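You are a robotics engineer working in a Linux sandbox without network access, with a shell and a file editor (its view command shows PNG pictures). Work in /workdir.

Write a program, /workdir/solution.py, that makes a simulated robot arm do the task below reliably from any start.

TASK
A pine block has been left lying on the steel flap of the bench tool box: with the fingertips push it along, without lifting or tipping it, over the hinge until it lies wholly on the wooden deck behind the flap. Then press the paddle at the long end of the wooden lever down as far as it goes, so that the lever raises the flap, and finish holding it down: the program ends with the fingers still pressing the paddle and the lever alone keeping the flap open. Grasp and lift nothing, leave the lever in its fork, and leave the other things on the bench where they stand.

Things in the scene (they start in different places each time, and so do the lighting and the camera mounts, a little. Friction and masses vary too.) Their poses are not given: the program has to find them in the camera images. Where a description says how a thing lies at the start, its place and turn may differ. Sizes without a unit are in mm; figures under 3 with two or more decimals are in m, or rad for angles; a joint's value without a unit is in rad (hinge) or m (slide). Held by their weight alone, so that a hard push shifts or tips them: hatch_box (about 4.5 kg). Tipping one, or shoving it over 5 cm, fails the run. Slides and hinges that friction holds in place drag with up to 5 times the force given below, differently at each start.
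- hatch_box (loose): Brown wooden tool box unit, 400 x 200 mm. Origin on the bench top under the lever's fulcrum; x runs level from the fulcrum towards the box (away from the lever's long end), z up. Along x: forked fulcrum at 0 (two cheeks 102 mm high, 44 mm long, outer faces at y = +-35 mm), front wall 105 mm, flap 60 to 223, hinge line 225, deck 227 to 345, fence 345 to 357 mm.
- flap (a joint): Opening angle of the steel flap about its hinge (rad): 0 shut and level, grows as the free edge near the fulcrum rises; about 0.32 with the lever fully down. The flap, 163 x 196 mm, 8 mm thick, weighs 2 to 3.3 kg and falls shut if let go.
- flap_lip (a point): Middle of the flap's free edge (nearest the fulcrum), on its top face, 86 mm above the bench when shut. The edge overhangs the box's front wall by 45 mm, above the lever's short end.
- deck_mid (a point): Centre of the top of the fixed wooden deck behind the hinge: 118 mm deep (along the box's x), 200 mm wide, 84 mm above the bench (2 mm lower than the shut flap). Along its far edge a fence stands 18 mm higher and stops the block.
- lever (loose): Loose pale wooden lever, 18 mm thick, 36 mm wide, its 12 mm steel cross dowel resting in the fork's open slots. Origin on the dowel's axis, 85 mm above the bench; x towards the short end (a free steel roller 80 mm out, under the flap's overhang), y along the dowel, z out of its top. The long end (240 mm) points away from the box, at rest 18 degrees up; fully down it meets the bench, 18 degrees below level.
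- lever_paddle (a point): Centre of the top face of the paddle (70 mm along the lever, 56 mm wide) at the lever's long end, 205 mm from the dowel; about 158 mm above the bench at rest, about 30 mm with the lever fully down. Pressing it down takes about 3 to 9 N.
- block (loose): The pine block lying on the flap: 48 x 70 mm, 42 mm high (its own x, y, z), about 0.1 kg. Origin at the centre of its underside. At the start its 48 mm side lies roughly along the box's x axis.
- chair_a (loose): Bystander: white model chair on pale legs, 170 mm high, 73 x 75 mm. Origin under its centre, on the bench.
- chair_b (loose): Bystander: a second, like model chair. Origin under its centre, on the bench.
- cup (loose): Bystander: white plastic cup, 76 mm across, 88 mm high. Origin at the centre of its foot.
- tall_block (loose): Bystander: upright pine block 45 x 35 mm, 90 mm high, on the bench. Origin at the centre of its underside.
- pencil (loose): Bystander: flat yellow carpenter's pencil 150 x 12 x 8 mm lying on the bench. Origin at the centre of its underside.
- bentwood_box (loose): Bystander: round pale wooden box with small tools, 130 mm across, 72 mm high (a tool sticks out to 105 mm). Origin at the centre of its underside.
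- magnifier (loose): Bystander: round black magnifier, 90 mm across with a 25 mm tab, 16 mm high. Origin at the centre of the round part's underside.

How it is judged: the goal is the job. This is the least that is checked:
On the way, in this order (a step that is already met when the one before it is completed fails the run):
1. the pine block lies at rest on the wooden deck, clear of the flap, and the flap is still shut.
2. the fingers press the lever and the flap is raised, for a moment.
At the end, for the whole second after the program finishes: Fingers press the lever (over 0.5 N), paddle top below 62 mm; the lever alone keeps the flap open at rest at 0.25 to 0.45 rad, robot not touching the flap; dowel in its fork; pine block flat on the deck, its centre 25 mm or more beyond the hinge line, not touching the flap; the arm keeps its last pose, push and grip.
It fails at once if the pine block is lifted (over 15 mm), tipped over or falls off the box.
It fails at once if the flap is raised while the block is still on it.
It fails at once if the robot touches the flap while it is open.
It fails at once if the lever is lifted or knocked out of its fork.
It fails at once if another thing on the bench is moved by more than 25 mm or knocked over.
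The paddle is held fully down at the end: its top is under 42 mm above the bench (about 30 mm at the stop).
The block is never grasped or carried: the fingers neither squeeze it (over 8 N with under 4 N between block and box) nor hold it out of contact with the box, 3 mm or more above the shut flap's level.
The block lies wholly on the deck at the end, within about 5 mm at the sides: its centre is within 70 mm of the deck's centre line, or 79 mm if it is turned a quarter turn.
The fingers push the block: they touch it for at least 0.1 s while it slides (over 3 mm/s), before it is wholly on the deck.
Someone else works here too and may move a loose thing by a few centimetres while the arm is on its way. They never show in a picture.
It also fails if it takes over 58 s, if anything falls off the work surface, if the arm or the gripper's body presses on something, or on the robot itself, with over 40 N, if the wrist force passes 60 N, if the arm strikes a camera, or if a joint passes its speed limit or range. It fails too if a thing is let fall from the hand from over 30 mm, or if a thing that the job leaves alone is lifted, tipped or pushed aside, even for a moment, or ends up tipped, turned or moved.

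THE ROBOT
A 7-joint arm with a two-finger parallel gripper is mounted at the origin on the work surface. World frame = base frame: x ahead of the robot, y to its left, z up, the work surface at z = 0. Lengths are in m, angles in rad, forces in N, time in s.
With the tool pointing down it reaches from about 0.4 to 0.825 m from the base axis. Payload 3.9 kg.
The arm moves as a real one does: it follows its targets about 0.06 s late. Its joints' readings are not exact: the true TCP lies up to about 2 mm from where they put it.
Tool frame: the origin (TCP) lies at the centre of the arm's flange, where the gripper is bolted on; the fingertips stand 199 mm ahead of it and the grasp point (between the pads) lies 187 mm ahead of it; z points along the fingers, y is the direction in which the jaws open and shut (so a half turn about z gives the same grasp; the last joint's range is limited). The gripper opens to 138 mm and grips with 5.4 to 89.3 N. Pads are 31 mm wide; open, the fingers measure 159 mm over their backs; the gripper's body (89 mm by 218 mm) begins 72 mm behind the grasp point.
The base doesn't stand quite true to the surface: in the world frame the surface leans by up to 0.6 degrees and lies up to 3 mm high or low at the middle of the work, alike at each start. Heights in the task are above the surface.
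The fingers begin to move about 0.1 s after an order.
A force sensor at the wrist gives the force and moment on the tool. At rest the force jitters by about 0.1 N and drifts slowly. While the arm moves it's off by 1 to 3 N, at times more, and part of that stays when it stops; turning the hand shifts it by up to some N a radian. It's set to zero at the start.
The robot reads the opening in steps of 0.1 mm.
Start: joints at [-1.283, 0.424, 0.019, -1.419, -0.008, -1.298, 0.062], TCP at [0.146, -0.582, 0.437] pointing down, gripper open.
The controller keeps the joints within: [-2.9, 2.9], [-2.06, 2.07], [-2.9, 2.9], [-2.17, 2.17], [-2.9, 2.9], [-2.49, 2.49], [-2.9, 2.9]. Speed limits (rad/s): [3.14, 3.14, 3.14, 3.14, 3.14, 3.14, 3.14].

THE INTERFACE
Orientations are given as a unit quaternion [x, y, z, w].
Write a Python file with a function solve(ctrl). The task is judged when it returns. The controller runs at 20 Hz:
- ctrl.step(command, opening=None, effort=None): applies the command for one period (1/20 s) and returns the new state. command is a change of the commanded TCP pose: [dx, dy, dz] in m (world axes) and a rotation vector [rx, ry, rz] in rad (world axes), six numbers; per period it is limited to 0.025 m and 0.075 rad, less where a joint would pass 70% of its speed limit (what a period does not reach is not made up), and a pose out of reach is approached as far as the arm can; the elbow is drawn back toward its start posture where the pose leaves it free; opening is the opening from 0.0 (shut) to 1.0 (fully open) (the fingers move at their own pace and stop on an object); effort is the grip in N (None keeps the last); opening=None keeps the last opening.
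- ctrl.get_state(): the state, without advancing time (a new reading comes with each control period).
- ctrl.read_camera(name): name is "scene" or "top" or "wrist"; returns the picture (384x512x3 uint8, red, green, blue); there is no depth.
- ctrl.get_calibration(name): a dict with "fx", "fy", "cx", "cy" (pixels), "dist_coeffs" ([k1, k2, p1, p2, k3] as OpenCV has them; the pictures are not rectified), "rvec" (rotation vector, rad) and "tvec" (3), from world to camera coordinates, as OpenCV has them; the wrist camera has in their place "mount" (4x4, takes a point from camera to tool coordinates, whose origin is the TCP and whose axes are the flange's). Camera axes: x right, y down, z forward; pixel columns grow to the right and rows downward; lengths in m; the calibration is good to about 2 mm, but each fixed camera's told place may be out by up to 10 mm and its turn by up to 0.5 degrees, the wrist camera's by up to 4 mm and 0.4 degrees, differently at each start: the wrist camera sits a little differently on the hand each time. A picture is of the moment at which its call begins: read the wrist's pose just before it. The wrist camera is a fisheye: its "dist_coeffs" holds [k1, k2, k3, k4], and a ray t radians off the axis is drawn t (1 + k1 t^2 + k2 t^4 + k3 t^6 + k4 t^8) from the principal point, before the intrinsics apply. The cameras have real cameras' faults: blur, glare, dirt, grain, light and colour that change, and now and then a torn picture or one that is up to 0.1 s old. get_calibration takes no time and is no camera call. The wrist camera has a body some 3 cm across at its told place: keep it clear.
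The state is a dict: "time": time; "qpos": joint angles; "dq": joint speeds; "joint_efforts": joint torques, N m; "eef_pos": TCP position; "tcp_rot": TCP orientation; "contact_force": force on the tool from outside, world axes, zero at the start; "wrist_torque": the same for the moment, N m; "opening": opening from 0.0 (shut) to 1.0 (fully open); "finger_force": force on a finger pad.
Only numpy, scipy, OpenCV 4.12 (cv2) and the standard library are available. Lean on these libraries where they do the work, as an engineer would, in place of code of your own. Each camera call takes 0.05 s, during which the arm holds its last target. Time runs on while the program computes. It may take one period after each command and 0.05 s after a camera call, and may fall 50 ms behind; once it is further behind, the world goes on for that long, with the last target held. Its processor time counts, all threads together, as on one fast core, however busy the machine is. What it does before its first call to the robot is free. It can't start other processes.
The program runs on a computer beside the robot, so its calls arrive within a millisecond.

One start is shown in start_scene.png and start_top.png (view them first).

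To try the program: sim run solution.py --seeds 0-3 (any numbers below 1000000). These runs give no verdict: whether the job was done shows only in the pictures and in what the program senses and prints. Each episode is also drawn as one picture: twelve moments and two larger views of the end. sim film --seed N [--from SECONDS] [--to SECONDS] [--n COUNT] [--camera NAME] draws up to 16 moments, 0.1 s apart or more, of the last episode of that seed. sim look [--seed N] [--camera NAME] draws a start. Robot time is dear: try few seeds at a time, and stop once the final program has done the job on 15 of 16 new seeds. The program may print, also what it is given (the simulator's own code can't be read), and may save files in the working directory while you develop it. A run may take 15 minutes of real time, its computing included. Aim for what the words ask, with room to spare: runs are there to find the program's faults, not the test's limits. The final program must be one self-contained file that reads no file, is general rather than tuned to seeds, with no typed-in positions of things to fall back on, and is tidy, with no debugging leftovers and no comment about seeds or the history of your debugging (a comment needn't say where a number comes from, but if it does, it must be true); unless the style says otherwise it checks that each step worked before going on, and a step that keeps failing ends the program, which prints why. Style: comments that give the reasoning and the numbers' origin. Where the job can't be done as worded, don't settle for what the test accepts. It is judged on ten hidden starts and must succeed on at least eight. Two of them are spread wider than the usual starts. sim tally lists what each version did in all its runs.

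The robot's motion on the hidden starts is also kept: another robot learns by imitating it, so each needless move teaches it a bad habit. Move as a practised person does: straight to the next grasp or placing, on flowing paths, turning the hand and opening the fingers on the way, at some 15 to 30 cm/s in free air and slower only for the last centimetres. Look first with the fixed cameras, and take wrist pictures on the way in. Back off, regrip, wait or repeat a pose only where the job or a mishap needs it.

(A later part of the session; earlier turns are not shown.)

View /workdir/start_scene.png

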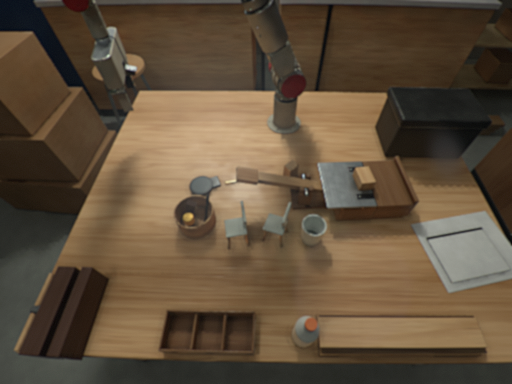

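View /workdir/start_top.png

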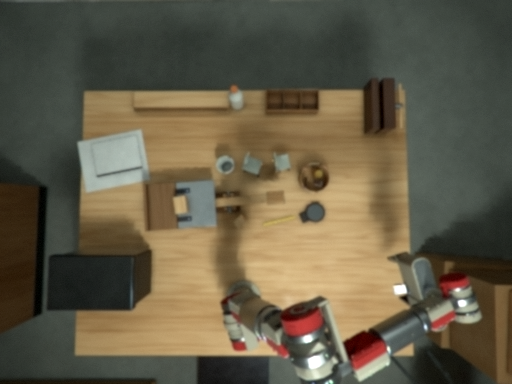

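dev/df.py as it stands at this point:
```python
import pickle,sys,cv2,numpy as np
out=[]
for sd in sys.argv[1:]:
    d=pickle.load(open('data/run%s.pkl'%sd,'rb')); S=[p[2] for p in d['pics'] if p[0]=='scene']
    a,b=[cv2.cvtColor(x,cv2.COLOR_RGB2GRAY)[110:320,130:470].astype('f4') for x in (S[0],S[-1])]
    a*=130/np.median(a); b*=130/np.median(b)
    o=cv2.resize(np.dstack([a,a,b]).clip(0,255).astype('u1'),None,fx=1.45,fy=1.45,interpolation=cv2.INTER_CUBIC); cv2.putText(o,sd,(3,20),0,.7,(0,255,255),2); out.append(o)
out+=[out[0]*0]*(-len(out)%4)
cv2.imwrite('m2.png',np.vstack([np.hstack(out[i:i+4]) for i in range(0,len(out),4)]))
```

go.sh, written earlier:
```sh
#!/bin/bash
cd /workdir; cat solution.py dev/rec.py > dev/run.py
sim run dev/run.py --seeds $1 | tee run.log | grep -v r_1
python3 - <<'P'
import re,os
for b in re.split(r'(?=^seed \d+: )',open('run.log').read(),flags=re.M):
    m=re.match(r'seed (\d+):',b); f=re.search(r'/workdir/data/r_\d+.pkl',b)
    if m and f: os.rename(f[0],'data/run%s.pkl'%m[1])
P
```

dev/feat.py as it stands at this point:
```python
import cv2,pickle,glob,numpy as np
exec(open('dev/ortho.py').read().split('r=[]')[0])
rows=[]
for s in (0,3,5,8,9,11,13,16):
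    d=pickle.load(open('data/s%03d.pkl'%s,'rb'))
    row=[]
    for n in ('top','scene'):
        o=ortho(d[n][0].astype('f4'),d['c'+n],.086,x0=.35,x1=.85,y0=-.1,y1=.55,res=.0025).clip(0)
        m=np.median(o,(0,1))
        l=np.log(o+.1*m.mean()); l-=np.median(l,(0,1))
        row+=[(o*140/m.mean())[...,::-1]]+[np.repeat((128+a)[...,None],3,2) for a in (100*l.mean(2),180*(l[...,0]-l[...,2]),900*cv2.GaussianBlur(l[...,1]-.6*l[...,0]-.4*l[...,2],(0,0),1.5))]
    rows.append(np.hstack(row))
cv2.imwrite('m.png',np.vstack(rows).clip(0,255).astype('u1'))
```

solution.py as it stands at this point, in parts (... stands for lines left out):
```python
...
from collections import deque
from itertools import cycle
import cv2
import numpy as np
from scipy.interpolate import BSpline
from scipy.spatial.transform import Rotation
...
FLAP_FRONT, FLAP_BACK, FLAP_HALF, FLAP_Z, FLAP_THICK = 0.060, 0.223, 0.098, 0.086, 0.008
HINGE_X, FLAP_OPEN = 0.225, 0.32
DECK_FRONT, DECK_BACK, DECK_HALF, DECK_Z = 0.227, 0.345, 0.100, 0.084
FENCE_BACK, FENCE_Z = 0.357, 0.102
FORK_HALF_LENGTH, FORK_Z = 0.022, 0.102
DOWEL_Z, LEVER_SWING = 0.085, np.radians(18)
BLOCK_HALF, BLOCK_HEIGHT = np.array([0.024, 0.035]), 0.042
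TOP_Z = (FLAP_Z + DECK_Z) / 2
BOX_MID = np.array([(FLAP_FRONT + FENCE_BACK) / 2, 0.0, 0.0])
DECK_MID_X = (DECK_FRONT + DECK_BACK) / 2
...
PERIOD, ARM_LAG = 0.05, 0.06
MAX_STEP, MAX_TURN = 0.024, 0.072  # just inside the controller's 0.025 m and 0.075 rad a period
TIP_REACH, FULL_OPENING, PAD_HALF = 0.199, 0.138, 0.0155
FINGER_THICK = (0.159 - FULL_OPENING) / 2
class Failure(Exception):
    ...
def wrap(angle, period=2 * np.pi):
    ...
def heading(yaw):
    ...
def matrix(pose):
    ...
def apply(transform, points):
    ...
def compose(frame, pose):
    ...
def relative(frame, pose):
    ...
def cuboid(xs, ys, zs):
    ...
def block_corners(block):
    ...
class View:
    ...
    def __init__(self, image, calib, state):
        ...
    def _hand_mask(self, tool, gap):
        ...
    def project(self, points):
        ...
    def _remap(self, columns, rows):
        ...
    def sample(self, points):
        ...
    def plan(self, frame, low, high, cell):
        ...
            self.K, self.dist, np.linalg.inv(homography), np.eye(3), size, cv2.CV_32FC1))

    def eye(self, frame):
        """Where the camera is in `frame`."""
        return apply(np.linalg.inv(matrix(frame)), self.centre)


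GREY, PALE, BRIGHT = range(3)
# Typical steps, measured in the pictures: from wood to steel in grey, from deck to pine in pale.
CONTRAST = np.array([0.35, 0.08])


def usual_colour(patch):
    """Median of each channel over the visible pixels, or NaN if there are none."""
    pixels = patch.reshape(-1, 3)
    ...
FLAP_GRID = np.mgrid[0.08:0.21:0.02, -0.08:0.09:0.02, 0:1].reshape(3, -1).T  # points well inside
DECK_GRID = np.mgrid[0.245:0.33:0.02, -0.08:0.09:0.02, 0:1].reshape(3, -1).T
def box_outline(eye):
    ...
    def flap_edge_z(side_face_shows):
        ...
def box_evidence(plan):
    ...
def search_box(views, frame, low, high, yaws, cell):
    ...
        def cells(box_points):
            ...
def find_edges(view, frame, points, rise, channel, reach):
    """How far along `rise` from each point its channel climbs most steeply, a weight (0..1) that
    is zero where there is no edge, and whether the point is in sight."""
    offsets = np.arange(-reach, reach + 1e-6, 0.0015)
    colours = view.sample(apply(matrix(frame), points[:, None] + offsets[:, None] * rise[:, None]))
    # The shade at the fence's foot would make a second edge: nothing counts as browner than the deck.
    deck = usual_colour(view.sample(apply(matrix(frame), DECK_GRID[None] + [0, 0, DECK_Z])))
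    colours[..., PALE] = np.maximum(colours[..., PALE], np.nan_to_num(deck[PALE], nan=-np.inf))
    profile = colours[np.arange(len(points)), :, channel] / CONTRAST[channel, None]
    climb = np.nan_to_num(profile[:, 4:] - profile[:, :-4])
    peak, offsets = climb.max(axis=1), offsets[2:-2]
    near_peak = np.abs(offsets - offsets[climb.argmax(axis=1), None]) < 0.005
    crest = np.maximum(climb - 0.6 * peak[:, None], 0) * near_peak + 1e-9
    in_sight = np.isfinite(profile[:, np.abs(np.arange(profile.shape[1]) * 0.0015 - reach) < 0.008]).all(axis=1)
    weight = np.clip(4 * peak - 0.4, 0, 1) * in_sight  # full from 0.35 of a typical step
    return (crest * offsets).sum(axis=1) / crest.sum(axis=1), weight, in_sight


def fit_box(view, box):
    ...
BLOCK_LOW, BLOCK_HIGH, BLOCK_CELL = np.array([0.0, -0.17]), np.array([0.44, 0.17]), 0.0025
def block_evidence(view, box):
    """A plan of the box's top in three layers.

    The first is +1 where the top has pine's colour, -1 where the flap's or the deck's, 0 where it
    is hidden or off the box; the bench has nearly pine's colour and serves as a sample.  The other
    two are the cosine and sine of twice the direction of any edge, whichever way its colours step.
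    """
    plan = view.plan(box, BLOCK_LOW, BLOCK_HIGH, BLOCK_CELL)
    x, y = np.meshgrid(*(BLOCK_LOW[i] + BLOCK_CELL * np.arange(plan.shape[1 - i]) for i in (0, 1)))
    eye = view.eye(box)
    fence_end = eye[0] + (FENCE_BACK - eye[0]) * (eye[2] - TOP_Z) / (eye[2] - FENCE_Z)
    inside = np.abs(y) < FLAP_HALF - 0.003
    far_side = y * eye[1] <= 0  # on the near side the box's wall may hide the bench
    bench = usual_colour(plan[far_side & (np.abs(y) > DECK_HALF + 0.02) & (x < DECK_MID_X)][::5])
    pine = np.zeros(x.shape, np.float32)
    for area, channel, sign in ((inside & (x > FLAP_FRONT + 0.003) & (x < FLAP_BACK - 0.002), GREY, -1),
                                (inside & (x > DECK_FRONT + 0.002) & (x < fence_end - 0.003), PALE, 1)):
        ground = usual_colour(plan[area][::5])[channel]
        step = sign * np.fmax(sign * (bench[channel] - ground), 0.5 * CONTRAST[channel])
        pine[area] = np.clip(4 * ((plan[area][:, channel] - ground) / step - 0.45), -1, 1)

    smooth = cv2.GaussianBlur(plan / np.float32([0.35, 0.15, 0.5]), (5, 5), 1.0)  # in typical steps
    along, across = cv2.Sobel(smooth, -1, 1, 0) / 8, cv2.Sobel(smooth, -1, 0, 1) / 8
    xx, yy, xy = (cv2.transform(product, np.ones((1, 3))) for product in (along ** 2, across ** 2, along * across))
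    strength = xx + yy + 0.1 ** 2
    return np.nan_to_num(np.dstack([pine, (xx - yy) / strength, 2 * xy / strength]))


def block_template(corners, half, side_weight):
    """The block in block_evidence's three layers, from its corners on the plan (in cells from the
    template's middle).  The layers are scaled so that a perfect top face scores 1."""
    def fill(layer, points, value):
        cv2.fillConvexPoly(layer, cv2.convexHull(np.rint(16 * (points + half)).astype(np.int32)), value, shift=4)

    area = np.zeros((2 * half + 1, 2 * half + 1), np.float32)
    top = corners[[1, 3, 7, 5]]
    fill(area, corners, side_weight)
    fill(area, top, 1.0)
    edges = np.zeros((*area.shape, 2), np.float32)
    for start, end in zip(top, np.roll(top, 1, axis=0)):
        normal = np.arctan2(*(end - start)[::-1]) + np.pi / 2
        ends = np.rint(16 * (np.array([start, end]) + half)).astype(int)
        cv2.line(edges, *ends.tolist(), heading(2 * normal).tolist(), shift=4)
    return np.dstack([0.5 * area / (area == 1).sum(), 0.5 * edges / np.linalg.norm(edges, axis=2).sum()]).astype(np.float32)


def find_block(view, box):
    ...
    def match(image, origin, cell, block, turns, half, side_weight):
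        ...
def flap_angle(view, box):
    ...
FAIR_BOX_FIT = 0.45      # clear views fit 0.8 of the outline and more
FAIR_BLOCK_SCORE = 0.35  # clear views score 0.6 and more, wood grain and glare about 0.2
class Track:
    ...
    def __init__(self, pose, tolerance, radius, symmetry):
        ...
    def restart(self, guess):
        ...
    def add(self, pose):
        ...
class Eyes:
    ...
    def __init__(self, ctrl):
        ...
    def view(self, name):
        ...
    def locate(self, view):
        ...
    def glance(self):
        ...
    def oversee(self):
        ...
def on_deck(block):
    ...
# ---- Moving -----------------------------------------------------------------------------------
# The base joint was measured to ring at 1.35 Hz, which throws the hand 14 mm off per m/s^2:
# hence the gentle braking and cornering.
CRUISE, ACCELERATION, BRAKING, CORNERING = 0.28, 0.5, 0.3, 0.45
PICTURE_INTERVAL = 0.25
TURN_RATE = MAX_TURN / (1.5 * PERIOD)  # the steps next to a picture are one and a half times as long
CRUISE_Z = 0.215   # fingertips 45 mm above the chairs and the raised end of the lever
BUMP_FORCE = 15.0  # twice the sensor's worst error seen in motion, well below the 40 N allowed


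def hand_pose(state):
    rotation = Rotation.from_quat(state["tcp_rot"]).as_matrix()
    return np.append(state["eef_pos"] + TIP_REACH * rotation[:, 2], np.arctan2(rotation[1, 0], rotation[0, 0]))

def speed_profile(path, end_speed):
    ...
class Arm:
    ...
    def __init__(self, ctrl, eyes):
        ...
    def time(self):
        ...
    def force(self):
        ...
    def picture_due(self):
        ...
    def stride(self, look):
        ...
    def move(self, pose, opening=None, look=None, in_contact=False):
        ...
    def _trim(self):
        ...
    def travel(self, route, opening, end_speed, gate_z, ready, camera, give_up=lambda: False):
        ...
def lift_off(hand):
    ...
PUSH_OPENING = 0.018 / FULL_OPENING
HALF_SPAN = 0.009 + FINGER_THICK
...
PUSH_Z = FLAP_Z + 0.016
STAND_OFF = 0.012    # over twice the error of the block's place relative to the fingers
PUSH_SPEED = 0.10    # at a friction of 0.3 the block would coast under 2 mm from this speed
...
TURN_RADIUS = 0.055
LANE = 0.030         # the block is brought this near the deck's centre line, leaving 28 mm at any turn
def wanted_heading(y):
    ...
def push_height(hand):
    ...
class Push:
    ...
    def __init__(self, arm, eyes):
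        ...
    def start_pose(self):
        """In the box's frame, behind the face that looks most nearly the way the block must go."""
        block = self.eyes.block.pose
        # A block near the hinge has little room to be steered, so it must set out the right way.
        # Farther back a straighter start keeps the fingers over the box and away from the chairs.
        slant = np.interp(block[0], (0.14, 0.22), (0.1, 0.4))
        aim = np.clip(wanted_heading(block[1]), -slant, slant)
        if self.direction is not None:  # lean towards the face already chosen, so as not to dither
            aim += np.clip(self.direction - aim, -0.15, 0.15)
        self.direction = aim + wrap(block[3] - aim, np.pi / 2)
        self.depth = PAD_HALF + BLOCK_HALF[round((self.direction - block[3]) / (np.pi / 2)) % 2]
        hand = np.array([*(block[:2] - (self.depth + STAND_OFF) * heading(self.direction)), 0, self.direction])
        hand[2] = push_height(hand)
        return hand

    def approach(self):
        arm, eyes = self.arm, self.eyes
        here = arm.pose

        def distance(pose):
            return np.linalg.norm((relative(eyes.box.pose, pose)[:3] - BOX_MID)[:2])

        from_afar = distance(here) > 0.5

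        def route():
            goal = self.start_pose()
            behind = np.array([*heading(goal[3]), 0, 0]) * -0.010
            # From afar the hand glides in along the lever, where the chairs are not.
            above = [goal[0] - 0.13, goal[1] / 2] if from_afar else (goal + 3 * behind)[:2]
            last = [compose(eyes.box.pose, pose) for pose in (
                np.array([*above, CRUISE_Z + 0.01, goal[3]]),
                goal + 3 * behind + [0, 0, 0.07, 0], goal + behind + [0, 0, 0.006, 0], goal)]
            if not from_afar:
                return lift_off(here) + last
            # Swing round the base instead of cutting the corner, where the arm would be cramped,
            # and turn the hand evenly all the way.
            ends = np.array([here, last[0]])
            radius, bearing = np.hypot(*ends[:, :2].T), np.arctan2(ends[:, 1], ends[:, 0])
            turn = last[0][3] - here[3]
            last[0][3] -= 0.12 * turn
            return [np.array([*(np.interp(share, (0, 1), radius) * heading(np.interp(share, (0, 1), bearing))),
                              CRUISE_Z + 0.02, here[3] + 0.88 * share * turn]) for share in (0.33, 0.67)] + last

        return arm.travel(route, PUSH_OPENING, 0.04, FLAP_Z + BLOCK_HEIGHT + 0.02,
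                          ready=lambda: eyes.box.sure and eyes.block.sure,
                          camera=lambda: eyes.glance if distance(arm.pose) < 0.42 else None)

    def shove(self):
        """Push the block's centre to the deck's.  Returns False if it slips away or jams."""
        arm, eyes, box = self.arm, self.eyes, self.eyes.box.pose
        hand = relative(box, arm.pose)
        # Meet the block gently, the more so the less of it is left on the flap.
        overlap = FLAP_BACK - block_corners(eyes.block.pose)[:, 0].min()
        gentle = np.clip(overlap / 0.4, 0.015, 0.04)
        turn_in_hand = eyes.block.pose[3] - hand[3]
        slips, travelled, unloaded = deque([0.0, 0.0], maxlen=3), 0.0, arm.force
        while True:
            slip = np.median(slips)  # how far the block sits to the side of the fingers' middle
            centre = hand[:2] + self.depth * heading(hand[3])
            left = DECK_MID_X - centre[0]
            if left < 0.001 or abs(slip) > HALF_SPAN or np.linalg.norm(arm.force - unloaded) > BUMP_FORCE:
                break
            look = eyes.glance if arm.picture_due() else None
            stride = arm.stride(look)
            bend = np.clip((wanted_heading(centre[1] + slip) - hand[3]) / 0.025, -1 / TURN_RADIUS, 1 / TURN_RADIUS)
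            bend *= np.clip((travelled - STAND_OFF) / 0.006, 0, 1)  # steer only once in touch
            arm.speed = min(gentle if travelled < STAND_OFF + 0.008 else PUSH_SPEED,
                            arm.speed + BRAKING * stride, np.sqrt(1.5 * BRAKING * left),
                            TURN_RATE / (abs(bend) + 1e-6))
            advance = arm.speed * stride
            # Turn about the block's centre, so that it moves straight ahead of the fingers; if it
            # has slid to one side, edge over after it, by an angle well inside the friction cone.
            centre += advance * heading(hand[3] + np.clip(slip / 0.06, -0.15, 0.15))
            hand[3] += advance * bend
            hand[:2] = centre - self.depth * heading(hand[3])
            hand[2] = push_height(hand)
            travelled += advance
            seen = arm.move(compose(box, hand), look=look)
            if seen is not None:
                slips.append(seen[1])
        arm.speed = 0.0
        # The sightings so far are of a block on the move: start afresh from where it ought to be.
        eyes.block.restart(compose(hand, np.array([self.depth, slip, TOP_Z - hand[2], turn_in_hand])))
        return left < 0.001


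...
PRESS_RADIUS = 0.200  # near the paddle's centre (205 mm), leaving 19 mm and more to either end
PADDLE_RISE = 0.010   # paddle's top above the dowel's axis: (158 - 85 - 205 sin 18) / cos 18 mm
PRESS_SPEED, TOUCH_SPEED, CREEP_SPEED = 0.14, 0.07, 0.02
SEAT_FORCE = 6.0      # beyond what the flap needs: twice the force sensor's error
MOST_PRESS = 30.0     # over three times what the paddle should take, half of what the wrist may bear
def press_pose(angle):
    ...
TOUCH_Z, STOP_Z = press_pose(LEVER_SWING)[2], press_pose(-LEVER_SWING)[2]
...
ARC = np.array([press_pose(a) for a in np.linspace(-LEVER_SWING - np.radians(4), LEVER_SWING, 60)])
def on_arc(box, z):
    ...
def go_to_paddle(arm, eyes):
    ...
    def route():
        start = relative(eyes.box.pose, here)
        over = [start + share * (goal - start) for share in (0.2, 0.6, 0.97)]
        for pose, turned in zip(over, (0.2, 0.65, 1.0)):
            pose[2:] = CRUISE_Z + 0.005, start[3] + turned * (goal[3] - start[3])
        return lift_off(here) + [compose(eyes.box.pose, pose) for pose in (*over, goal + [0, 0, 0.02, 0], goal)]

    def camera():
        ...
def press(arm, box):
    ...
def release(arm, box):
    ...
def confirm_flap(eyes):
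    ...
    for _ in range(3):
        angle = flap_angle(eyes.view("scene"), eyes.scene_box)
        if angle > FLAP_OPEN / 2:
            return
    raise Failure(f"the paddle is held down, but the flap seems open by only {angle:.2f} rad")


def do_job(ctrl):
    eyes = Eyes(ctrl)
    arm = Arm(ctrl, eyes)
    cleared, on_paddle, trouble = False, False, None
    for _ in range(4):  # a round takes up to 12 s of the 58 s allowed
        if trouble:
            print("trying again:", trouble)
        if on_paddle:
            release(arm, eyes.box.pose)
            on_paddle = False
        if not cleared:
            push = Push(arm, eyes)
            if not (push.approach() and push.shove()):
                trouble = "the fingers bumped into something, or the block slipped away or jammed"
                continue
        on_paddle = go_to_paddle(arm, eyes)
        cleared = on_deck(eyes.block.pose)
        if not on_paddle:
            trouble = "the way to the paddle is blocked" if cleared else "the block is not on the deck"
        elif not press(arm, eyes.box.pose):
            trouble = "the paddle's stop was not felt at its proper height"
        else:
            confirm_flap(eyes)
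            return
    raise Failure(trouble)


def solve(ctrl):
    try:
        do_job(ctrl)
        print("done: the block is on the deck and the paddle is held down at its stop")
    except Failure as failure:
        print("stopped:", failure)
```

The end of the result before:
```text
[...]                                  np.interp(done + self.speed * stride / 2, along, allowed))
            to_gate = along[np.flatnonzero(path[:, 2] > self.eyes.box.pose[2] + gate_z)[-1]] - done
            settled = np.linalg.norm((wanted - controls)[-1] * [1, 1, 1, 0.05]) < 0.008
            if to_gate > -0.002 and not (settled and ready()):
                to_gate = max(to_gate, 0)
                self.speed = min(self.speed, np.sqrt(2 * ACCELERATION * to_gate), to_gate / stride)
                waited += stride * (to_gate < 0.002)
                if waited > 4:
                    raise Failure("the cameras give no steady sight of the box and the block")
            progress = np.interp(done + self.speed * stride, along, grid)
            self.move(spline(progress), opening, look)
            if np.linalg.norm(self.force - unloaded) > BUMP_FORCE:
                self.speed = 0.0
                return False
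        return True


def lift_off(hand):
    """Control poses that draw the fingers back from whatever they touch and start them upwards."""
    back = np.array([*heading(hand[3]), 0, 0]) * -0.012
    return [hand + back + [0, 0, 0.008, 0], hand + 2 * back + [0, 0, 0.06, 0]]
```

```bash
cd /workdir && python3 - <<'P'
def sub(f,pairs):
    s=open(f).read()
    for a,b in pairs:
        assert s.count(a)==1,a
        s=s.replace(a,b)
    open(f,'w').write(s)
import re
s=open('dev/p1.py').read()+open('dev/p2.py').read()
pairs=[
("GREY, PALE, BRIGHT = range(3)\n","GREY, PALE = 0, 1\n"),
("    in_sight = np.isfinite(profile[:, np.abs(np.arange(profile.shape[1]) * 0.0015 - reach) < 0.008]).all(axis=1)\n",
 "    in_sight = np.isfinite(profile[:, middle]).all(axis=1)\n"),
("    offsets = np.arange(-reach, reach + 1e-6, 0.0015)\n","    offsets = np.arange(-reach, reach + 1e-6, 0.0015)\n    middle = np.abs(offsets) < 0.008\n"),
("    xx, yy, xy = (cv2.transform(product, np.ones((1, 3))) for product in (along ** 2, across ** 2, along * across))\n",
 "    xx, yy, xy = (cv2.transform(product, np.ones((1, 3)))  # summed over the channels\n                  for product in (along ** 2, across ** 2, along * across))\n"),
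("        cv2.fillConvexPoly(layer, cv2.convexHull(np.rint(16 * (points + half)).astype(np.int32)), value, shift=4)\n",
 "        outline = cv2.convexHull(np.rint(16 * (points + half)).astype(np.int32))\n        cv2.fillConvexPoly(layer, outline, value, shift=4)\n"),
("    return np.dstack([0.5 * area / (area == 1).sum(), 0.5 * edges / np.linalg.norm(edges, axis=2).sum()]).astype(np.float32)\n",
 "    layers = [area / (area == 1).sum(), edges / np.linalg.norm(edges, axis=2).sum()]\n    return 0.5 * np.dstack(layers).astype(np.float32)\n"),
("# twice the sensor's worst error seen in motion, well below","# above the sensor's errors in motion (up to 10 N), well below"),
("    def approach(self):\n","    def approach(self):\n        \"\"\"Bring the fingers to the start pose.  Returns False if they bump into something.\"\"\"\n"),
("            bend = np.clip((wanted_heading(centre[1] + slip) - hand[3]) / 0.025, -1 / TURN_RADIUS, 1 / TURN_RADIUS)\n",
 "            off_course = wanted_heading(centre[1] + slip) - hand[3]\n            bend = np.clip(off_course / 0.025, -1 / TURN_RADIUS, 1 / TURN_RADIUS)\n"),
("        return lift_off(here) + [compose(eyes.box.pose, pose) for pose in (*over, goal + [0, 0, 0.02, 0], goal)]\n",
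 "        poses = *over, goal + [0, 0, 0.02, 0], goal\n        return lift_off(here) + [compose(eyes.box.pose, pose) for pose in poses]\n"),
("def do_job(ctrl):\n","def do_job(ctrl):\n    \"\"\"Push, then press.  After a mishap the next round takes up whatever is still undone.\"\"\"\n"),
("def solve(ctrl):\n","def solve(ctrl):\n    \"\"\"Do the job and say how it ended.  On return the arm keeps its last pose and push.\"\"\"\n"),
("            return [np.array([*(np.interp(share, (0, 1), radius) * heading(np.interp(share, (0, 1), bearing))),\n                              CRUISE_Z + 0.02, here[3] + 0.88 * share * turn]) for share in (0.33, 0.67)] + last\n",
 "            swing = []\n            for share in (0.33, 0.67):\n                place = np.interp(share, (0, 1), radius) * heading(np.interp(share, (0, 1), bearing))\n                swing.append(np.array([*place, CRUISE_Z + 0.02, here[3] + 0.88 * share * turn]))\n            return swing + last\n"),
("        hand = np.array([*(block[:2] - (self.depth + STAND_OFF) * heading(self.direction)), 0, self.direction])\n",
 "        place = block[:2] - (self.depth + STAND_OFF) * heading(self.direction)\n        hand = np.array([*place, 0, self.direction])\n"),
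]
for f in('dev/p1.py','dev/p2.py'):
    t=open(f).read(); sub(f,[p for p in pairs if p[0] in t])
n=open('dev/p1.py').read()+open('dev/p2.py').read()
for a,b in pairs: assert b in n,a
open('solution.py','w').write(n)
P
awk 'length>110{print FILENAME": "FNR": "length}' solution.py; grep -n BRIGHT solution.py dev/*.py; python3 -m pyflakes solution.py; dev/go.sh 100-103
```

```text
solution.py: 498: 111
dev/run.py:156:GREY, PALE, BRIGHT = range(3)
seed 100: ran (12.55 s, 0.2 s of it while the program computed)
  peaks (forces smoothed over 0.04 s; joint_speed as a share of its limit): {'wrist_N': 19.47, 'joint_speed': 0.38}
  printed:
    done: the block is on the deck and the paddle is held down at its stop
seed 101: ran (12.75 s, 0.25 s of it while the program computed)
  peaks (forces smoothed over 0.04 s; joint_speed as a share of its limit): {'wrist_N': 19.53, 'joint_speed': 0.36}
  printed:
    done: the block is on the deck and the paddle is held down at its stop
seed 102: ran (12.17 s, 0.17 s of it while the program computed)
  peaks (forces smoothed over 0.04 s; joint_speed as a share of its limit): {'wrist_N': 15.7, 'joint_speed': 0.49}
  printed:
    done: the block is on the deck and the paddle is held down at its stop
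seed 103: ran (13.11 s, 0.21 s of it while the program computed)
  peaks (forces smoothed over 0.04 s; joint_speed as a share of its limit): {'wrist_N': 21.75, 'joint_speed': 0.37}
  printed:
    done: the block is on the deck and the paddle is held down at its stop
seed 100 drawn, picture: /workdir/pics/film_43_100.png
seed 101 drawn, picture: /workdir/pics/film_43_101.png
seed 102 drawn, picture: /workdir/pics/film_43_102.png
seed 103 drawn, picture: /workdir/pics/film_43_103.png
4 run
```

```bash
cd /workdir && python3 dev/sm.py 100 101 102 103; python3 dev/df.py 100 101 102 103
```

View /workdir/m.png

View /workdir/m2.png

```text
== 100 [('appro', 4.1, True), ('shove', 6.0, True), ('go_to', 8.6, True), ('press', 10.2, True)]
  box [579. -42.   0.  76.] [578. -44.   4.  75.] [581. -43.   4.  75.]  block [166. -34.  85.  60.] [170. -29.  85.  60.] [280. -27.  85.  90.]
  miss box [] miss block [8.0, 8.2, 8.4] scene [array([280., -27.,  85., -90.])]
  push offs 59/-4/3 55/4/4 48/4/-3 47/5/-2 47/6/-1 49/5/0 47/5/-1 47/5/-0
  end hand [-194.    2.   30.  -89.] world z 34.6 Fz end [13. 15. 18. 19. 18.] Fmax 19.5 push z 0.0989 q4 -1.70 q7 -0.95 tilt 0.8 err 27
== 101 [('appro', 4.3, True), ('shove', 6.1, True), ('go_to', 8.7, True), ('press', 10.4, True)]
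  box [471.  10.   0.  91.] [470.   8.   5.  90.] [468.   8.   6.  90.]  block [170.  34.  85.   3.] [171.  33.  85.   3.] [287.  26.  85.   0.]
  miss box [] miss block [8.1, 8.3, 8.6] scene [array([288.,  26.,  85.,   0.])]
  push offs 51/-4/1 40/-2/2 40/-4/-2 36/-2/3 38/-2/1 38/-3/3 37/-6/2
  end hand [-191.   -0.   30.  -90.] world z 35.5 Fz end [16. 17. 19. 18. 17.] Fmax 19.6 push z 0.0996 q4 -2.06 q7 -1.15 tilt 0.8 err 31
== 102 [('appro', 4.4, True), ('shove', 5.9, True), ('go_to', 8.4, True), ('press', 9.9, True)]
  box [433. -43.   0.  84.] [433. -45.  -0.  83.] [435. -50.   1.  82.]  block [202.  35.  85. -74.] [200.  38.  85. -72.] [285.  22.  85. -93.]
  miss box [] miss block [4.3, 4.6, 4.8, 7.8, 8.1, 8.3] scene [array([288.,  19.,  85., -99.])]
  push offs 53/-1/0 53/-5/2 51/-4/-1 51/-5/2
  end hand [-192.   -1.   35.  -89.] world z 35.5 Fz end [11. 13. 14. 15. 15.] Fmax 15.9 push z 0.0997 q4 -2.09 q7 -1.37 tilt 0.7 err 27
== 103 [('appro', 4.0, True), ('shove', 6.4, True), ('go_to', 9.1, True), ('press', 10.8, True)]
  box [426.  77.   0.  98.] [427.  68.   4.  97.] [427.  68.   5.  97.]  block [104. -30.  85.  51.] [116.  -6.  85.  57.] [285. -36.  85.  93.]
  miss box [] miss block [8.6, 8.8, 9.1] scene [array([285., -35.,  85., -87.])]
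  push offs 69/-0/3 60/1/1 49/-2/2 49/1/-2 49/-2/-0 50/-5/1 48/-5/0 49/-5/4 49/-6/2 50/-9/-0
  end hand [-191.    1.   30.  -89.] world z 35.0 Fz end [19. 18. 19. 20. 21.] Fmax 21.4 push z 0.1007 q4 -2.15 q7 -1.02 tilt 0.8 err 28
```

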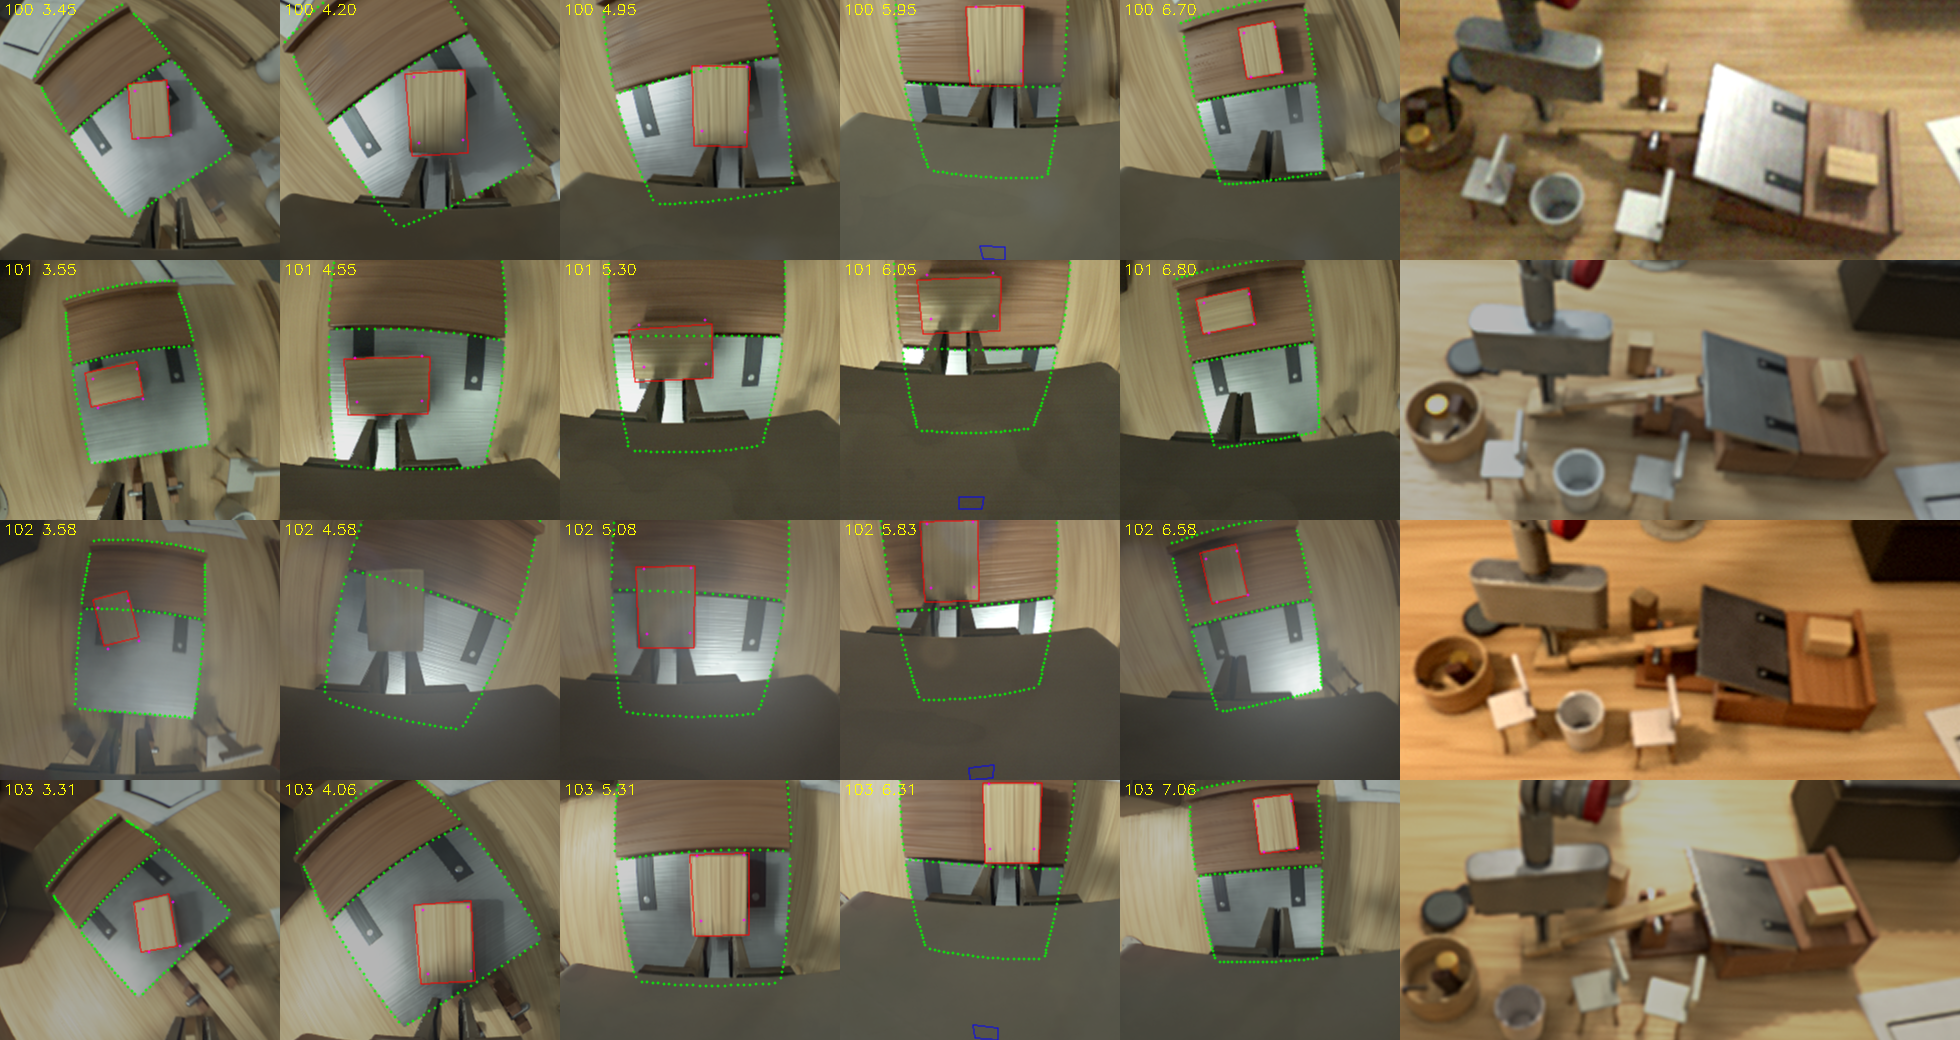

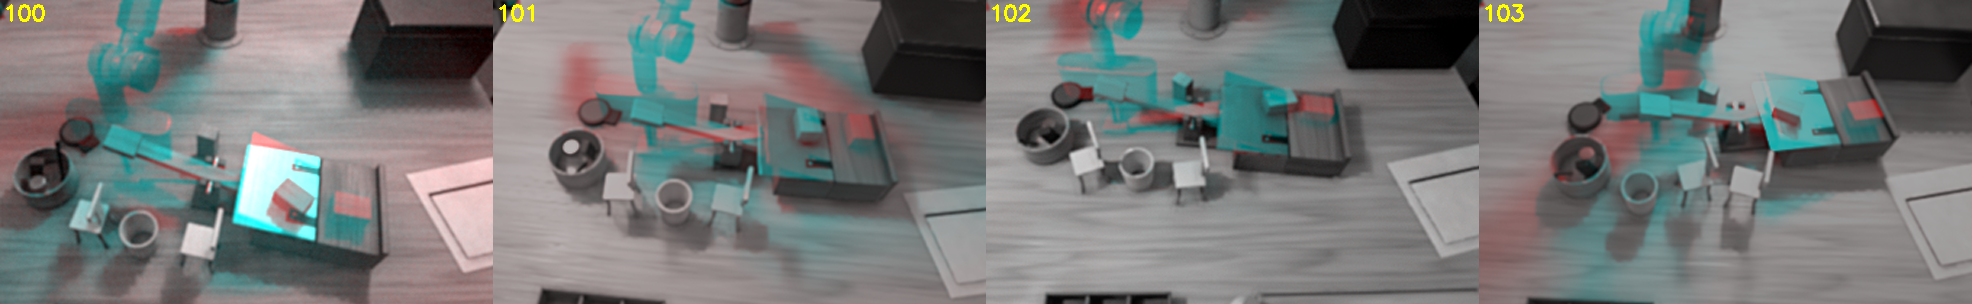

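```bash
cd /workdir && python3 - <<'P'
import pickle
exec(open('solution.py').read())
np.set_printoptions(precision=0,suppress=True,linewidth=220)
U=np.array([1e3,1e3,1e3,57.3])
d=pickle.load(open('data/run103.pkl','rb'))
for p in d['pics']:
    if p[3] is not None and p[1]['time']<4.5: print(p[0],round(p[1]['time'],2),*[None if x is None else x*U for x in p[3]])
for (st,c),p in list(zip(d['log'],d['poses']))[::6]:
    h=hand_pose(st); print('%.2f'%st['time'],h*U,'r %.0f'%(np.hypot(*h[:2])*1e3),np.round(st['qpos'],2).tolist(),(h-p[1])*U)
P
ls data dev; sim tally | tail -30
```

```text
wrist 2.56 [414.  92.   0. 101.] [115.  -4.  85.  57.]
wrist 2.81 [427.  72.  -0.  97.] [114.  -4.  85.  57.]
wrist 3.06 [427.  72.   0.  97.] [114.  -4.  85.  57.]
wrist 3.31 [427.  68.   5.  97.] [116.  -6.  85.  57.]
wrist 3.56 [427.  68.   4.  97.] [115.  -6.  85.  57.]
wrist 3.81 [426.  68.   4.  97.] [116.  -5.  85.  57.]
wrist 4.06 [426.  68.   4.  97.] [116.  -6.  85.  60.]
wrist 4.31 [426.  68.   4.  97.] [115.  -6.  85.  57.]
0.36 [ 148. -579.  229.  -76.] r 598 [-1.29, 0.43, 0.03, -1.43, -0.01, -1.29, 0.07] [-1. -1. -1. -0.]
0.66 [ 165. -566.  235.  -72.] r 589 [-1.25, 0.4, 0.03, -1.46, -0.01, -1.28, 0.04] [-10.  -9.   5.  -1.]
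0.96 [ 221. -518.  238.  -61.] r 563 [-1.17, 0.34, 0.08, -1.54, -0.03, -1.26, -0.02] [-10. -12.   6.  -2.]
1.26 [ 282. -457.  238.  -47.] r 537 [-1.06, 0.29, 0.13, -1.62, -0.04, -1.24, -0.1] [ -8. -11.   5.  -2.]
1.56 [ 335. -393.  237.  -33.] r 516 [-0.95, 0.24, 0.19, -1.68, -0.05, -1.22, -0.17] [ -8. -12.   3.  -2.]
1.86 [ 379. -322.  237.  -19.] r 497 [-0.83, 0.2, 0.24, -1.74, -0.05, -1.21, -0.25] [ -7. -13.   2.  -3.]
2.16 [ 409. -244.  236.   -4.] r 477 [-0.71, 0.16, 0.29, -1.79, -0.05, -1.19, -0.34] [ -5. -14.   2.  -3.]
2.46 [ 427. -163.  233.   11.] r 457 [-0.58, 0.12, 0.33, -1.85, -0.04, -1.18, -0.44] [ -4. -15.   2.  -3.]
2.81 [428. -71. 227.  29.] r 434 [-0.43, 0.08, 0.38, -1.91, -0.03, -1.16, -0.55] [ -3. -28.   3.  -5.]
3.21 [407.  37. 205.  51.] r 409 [-0.24, 0.03, 0.44, -2.02, -0.02, -1.08, -0.69] [  7. -21.   7.  -4.]
3.56 [382.  96. 157.  61.] r 394 [-0.08, 0.06, 0.45, -2.12, -0.04, -0.96, -0.68] [ -2. -14.  13.  -2.]
3.96 [386. 122. 116.  64.] r 405 [0.06, 0.15, 0.37, -2.15, -0.07, -0.85, -0.63] [-4. -5.  3. -0.]
4.31 [393. 130. 106.  63.] r 414 [0.11, 0.19, 0.33, -2.13, -0.08, -0.84, -0.61] [ -4. -10.   0.  -1.]
4.71 [409. 150. 105.  76.] r 436 [0.15, 0.23, 0.33, -2.08, -0.1, -0.85, -0.79] [-6. -3. -0. -3.]
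5.06 [430. 174. 105.  91.] r 464 [0.18, 0.27, 0.34, -2.02, -0.12, -0.86, -1.01] [  0. -13.  -0.  -2.]
5.46 [429. 223. 106.  96.] r 483 [0.27, 0.3, 0.34, -1.98, -0.13, -0.88, -1.0] [-2. -2.  0.  0.]
5.81 [431. 249. 106.  96.] r 498 [0.34, 0.33, 0.31, -1.93, -0.13, -0.9, -0.95] [  2. -14.   0.  -1.]
6.21 [427. 294. 106.  99.] r 519 [0.44, 0.37, 0.3, -1.88, -0.13, -0.92, -0.93] [-2. -4.  0. -0.]
6.56 [429. 303. 107. 100.] r 526 [0.47, 0.38, 0.27, -1.85, -0.12, -0.93, -0.95] [-2.  5. -7.  0.]
6.96 [433. 271. 163.  96.] r 511 [0.44, 0.3, 0.23, -1.81, -0.07, -1.05, -0.98] [ -0.   5. -13.   1.]
7.31 [434. 214. 212.  80.] r 484 [0.42, 0.21, 0.12, -1.79, -0.03, -1.14, -0.84] [ 0. 16. -3.  4.]
7.71 [442. 130. 225.  59.] r 461 [0.36, 0.17, 0.0, -1.81, -0.0, -1.15, -0.67] [ 5. 14.  1.  3.]
8.06 [442.  41. 226.  39.] r 444 [0.26, 0.16, -0.11, -1.83, 0.02, -1.16, -0.53] [ 1. 14.  1.  4.]
8.46 [437. -59. 221.  17.] r 441 [0.14, 0.18, -0.23, -1.82, 0.04, -1.16, -0.4] [-8.  6.  1.  2.]
8.81 [ 449. -104.  200.    9.] r 461 [0.05, 0.24, -0.25, -1.81, 0.07, -1.11, -0.37] [ 1. 10.  9.  2.]
9.21 [ 449. -114.  166.    8.] r 464 [0.02, 0.28, -0.24, -1.85, 0.08, -1.02, -0.39] [0. 4. 3. 1.]
9.51 [ 450. -121.  141.    7.] r 466 [-0.01, 0.31, -0.22, -1.88, 0.08, -0.97, -0.4] [0. 5. 5. 1.]
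9.81 [ 450. -128.  100.    8.] r 468 [-0.05, 0.36, -0.21, -1.92, 0.1, -0.87, -0.43] [-1.  3.  6.  1.]
10.11 [ 449. -127.   59.    8.] r 467 [-0.06, 0.42, -0.19, -1.97, 0.11, -0.77, -0.44] [-1.  2.  4.  1.]
10.41 [ 448. -123.   38.    7.] r 465 [-0.06, 0.45, -0.18, -1.99, 0.12, -0.71, -0.44] [-1.  1. -1.  1.]
10.71 [ 449. -123.   35.    7.] r 465 [-0.06, 0.46, -0.18, -1.99, 0.12, -0.71, -0.44] [-1.  1. -1.  1.]
data:
e_1799216212253860646.pkl
e_1799216243261624717.pkl
run1.pkl
run100.pkl
run101.pkl
run1010.pkl
run102.pkl
run103.pkl
run11.pkl
run12.pkl
run16.pkl
run17.pkl
run2.pkl
run3.pkl
run4.pkl
run5.pkl
run8.pkl
run9.pkl
s000.pkl
s001.pkl
s002.pkl
s003.pkl
s004.pkl
s005.pkl
s006.pkl
s007.pkl
s008.pkl
s009.pkl
s010.pkl
s011.pkl
s012.pkl
s013.pkl
s014.pkl
s015.pkl
s016.pkl
s017.pkl
s018.pkl
s019.pkl

dev:
an.py
damp.py
df.py
draw.py
explore.py
feat.py
go.sh
grab.py
id.py
inj1.py
kin.py
ortho.py
p1.py
p2.py
pat.py
rec.py
run.py
sm.py
t1.py
t2.py
t3.py
t4.py
t5.py
t6.py
vis.py
version 1, dev/grab.py: 2 runs, on seeds 0-1; peak wrist force 3 N, highest fall 0 mm, largest shift of a thing to be left alone 0 mm
version 2, dev/grab.py: 18 runs, on seeds 2-19; peak wrist force 3 N, highest fall 0 mm, largest shift of a thing to be left alone 0 mm
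version 3, dev/explore.py: 2 runs, on seeds 3,8; peak wrist force 7 N, highest fall 0 mm, largest shift of a thing to be left alone 0 mm
version 4, dev/run.py: 1 runs, on seeds 8; peak wrist force 7 N, highest fall 0 mm, largest shift of a thing to be left alone 0 mm
version 5, dev/run.py: 6 runs, on seeds 1,5,8-9,11,17; peak wrist force 17 N, highest fall 0 mm, largest shift of a thing to be left alone 0 mm
version 6, dev/run.py: 5 runs, on seeds 2-4,9,12; peak wrist force 29 N, highest fall 0 mm, largest shift of a thing to be left alone 0 mm
version 7, dev/run.py: 2 runs, on seeds 2,16; peak wrist force 13 N, highest fall 0 mm, largest shift of a thing to be left alone 0 mm
version 8, dev/run.py: 1 runs, on seeds 2; peak wrist force 20 N, highest fall 0 mm, largest shift of a thing to be left alone 0 mm
version 9, dev/pat.py: 1 runs, on seeds 5; peak wrist force 4 N, highest fall 0 mm, largest shift of a thing to be left alone 0 mm
version 10, dev/run.py: 1 runs, on seeds 10; peak wrist force 17 N, highest fall 0 mm, largest shift of a thing to be left alone 0 mm
version 11, dev/run.py: 4 runs, on seeds 100-103; peak wrist force 22 N, highest fall 0 mm, largest shift of a thing to be left alone 0 mm
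The program as it stands hasn't run.
```

```bash
cd /workdir && cat dev/pat.py | tail -50; cat dev/kin.py; python3 - <<'P'
import pickle,glob
exec(open('solution.py').read())
np.set_printoptions(precision=0,suppress=True,linewidth=220)
U=np.array([1e3,1e3,1e3,57.3])
d=pickle.load(open('data/s000.pkl','rb')); print(type(d), d.keys() if hasattr(d,'keys') else len(d))
P
ls *.pkl *.npy 2>/dev/null
```

```text
import numpy as np
from scipy.spatial.transform import Rotation as R
def solve(ctrl):
    st=ctrl.get_state(); b=np.arctan2(-.582,.146); r=.6; sign=1
    def go(db):
        nonlocal b
        p=r*np.array([np.cos(b+db)-np.cos(b),np.sin(b+db)-np.sin(b)]); b+=db
        return ctrl.step([*p,0,0,0,db])
    for v,modes in ((.24,((4,.5),(4,0))),(-.24,((6,.5),(6,0))),(.1,((4,.5),(4,0),(0,0)))):
        for i in range(12): go(v*(i+1)/12*.05/r)
        for n,mk in modes:
            out=[];k=0;jl=False;t0=ctrl.get_state()['time'];p=ctrl.get_state()['eef_pos']
            while ctrl.get_state()['time']-t0<1.8:
                k+=1; look=n and k%n==0
                s=go(v*.05*(1+mk*look+mk*jl)/r); out.append(np.linalg.norm(s['eef_pos']-p)/.05); p=s['eef_pos']
                if look:
                    ctrl.read_camera('wrist'); s=ctrl.get_state(); out.append(np.linalg.norm(s['eef_pos']-p)/.05); p=s['eef_pos']
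                jl=bool(look)
            print(v,n,mk,' '.join('%d'%round(o*100) for o in out))
        for i in range(12): go(v*(11-i)/12*.05/r)
    for i in range(20): go(0) if i>14 else ctrl.step([0,0,0,0,0,0])
    u=np.array([np.cos(b),np.sin(b)])
    print('bearing',b)
    for i in range(36):
        s=ctrl.step([*(-u*.008),0,0,0,0])
        if i%3==2 and i>15: print('%.3f'%(.6-.008*(i+1)),'%.3f'%np.hypot(*s['eef_pos'][:2]),s['eef_pos'][2].round(3),s['qpos'].round(2),np.degrees(np.arccos(-R.from_quat(s['tcp_rot']).as_matrix()[2,2])).round(1))
exec(open('solution.py').read())
class E:
    def __init__(s,b): s.box=Track(np.zeros(4),1,1,7); s.block=Track(b,1,1,7); s.glance=None
class A:
    speed=.04; force=np.zeros(3)
    def picture_due(s): return False
    def stride(s,l): return .05
    def move(s,p,look=None): s.pose=p; s.tr.append(p)
for x in (.11,.17,.22,.245):
  for y in (0,.03,.045,.06):
    r=[]
    for yaw in np.radians(np.arange(-90,90,5)):
        e=E(np.array([x,y,TOP_Z,yaw])); a=A(); p=Push(a,e); a.pose=p.start_pose(); a.tr=[a.pose]; p.shove(); c=block_corners(e.block.pose); t=np.array(a.tr)
        r.append((np.abs(c[:,1]).max(),c[:,0].min(),c[:,0].max(),np.abs(t[:,1]).max(),t[:,0].min(),len(t)*.05e-3,np.abs(t[:,3]).max()*.0573))
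    r=np.array(r)*1e3; print(x,y,'maxy %.0f minx %.0f maxx %.0f hand|y| %.0f hand x %.0f T %.1f yaw %.0f'%(r[:,0].max(),r[:,1].min(),r[:,2].max(),r[:,3].max(),r[:,4].min(),r[:,5].max(),r[:,6].max()))
<class 'dict'> dict_keys(['state', 'scene', 'cscene', 'top', 'ctop', 'wrist', 'cwrist'])
```

```bash
cd /workdir && grep -l "bearing" /tmp/bash_jobs.*/*/stdout 2>/dev/null | head; python3 - <<'P'
import pickle,glob
exec(open('solution.py').read())
np.set_printoptions(precision=0,suppress=True,linewidth=220)
U=np.array([1e3,1e3,1e3,57.3])
class C:
    def __init__(s,d): s.d=d
    def get_state(s): return s.d['state']
    def read_camera(s,n): return s.d[n]
    def get_calibration(s,n): return s.d['c'+n]
for i in range(20):
    d=pickle.load(open('data/s%03d.pkl'%i,'rb')); e=Eyes(C(d)); p=Push(None,e); h=compose(e.box.pose,p.start_pose())
    print(i,e.box.pose*U,e.block.pose*U,'r push %.0f'%(1e3*np.hypot(*h[:2])),'r paddle %.0f'%(1e3*np.hypot(*on_arc(e.box.pose,.03)[:2])))
P
```

```text
Traceback (most recent call last):
  File "<stdin>", line 11, in <module>
  File "<string>", line 422, in __init__
  File "<string>", line 442, in view
  File "<string>", line 101, in __init__
AttributeError: 'list' object has no attribute 'astype'
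```

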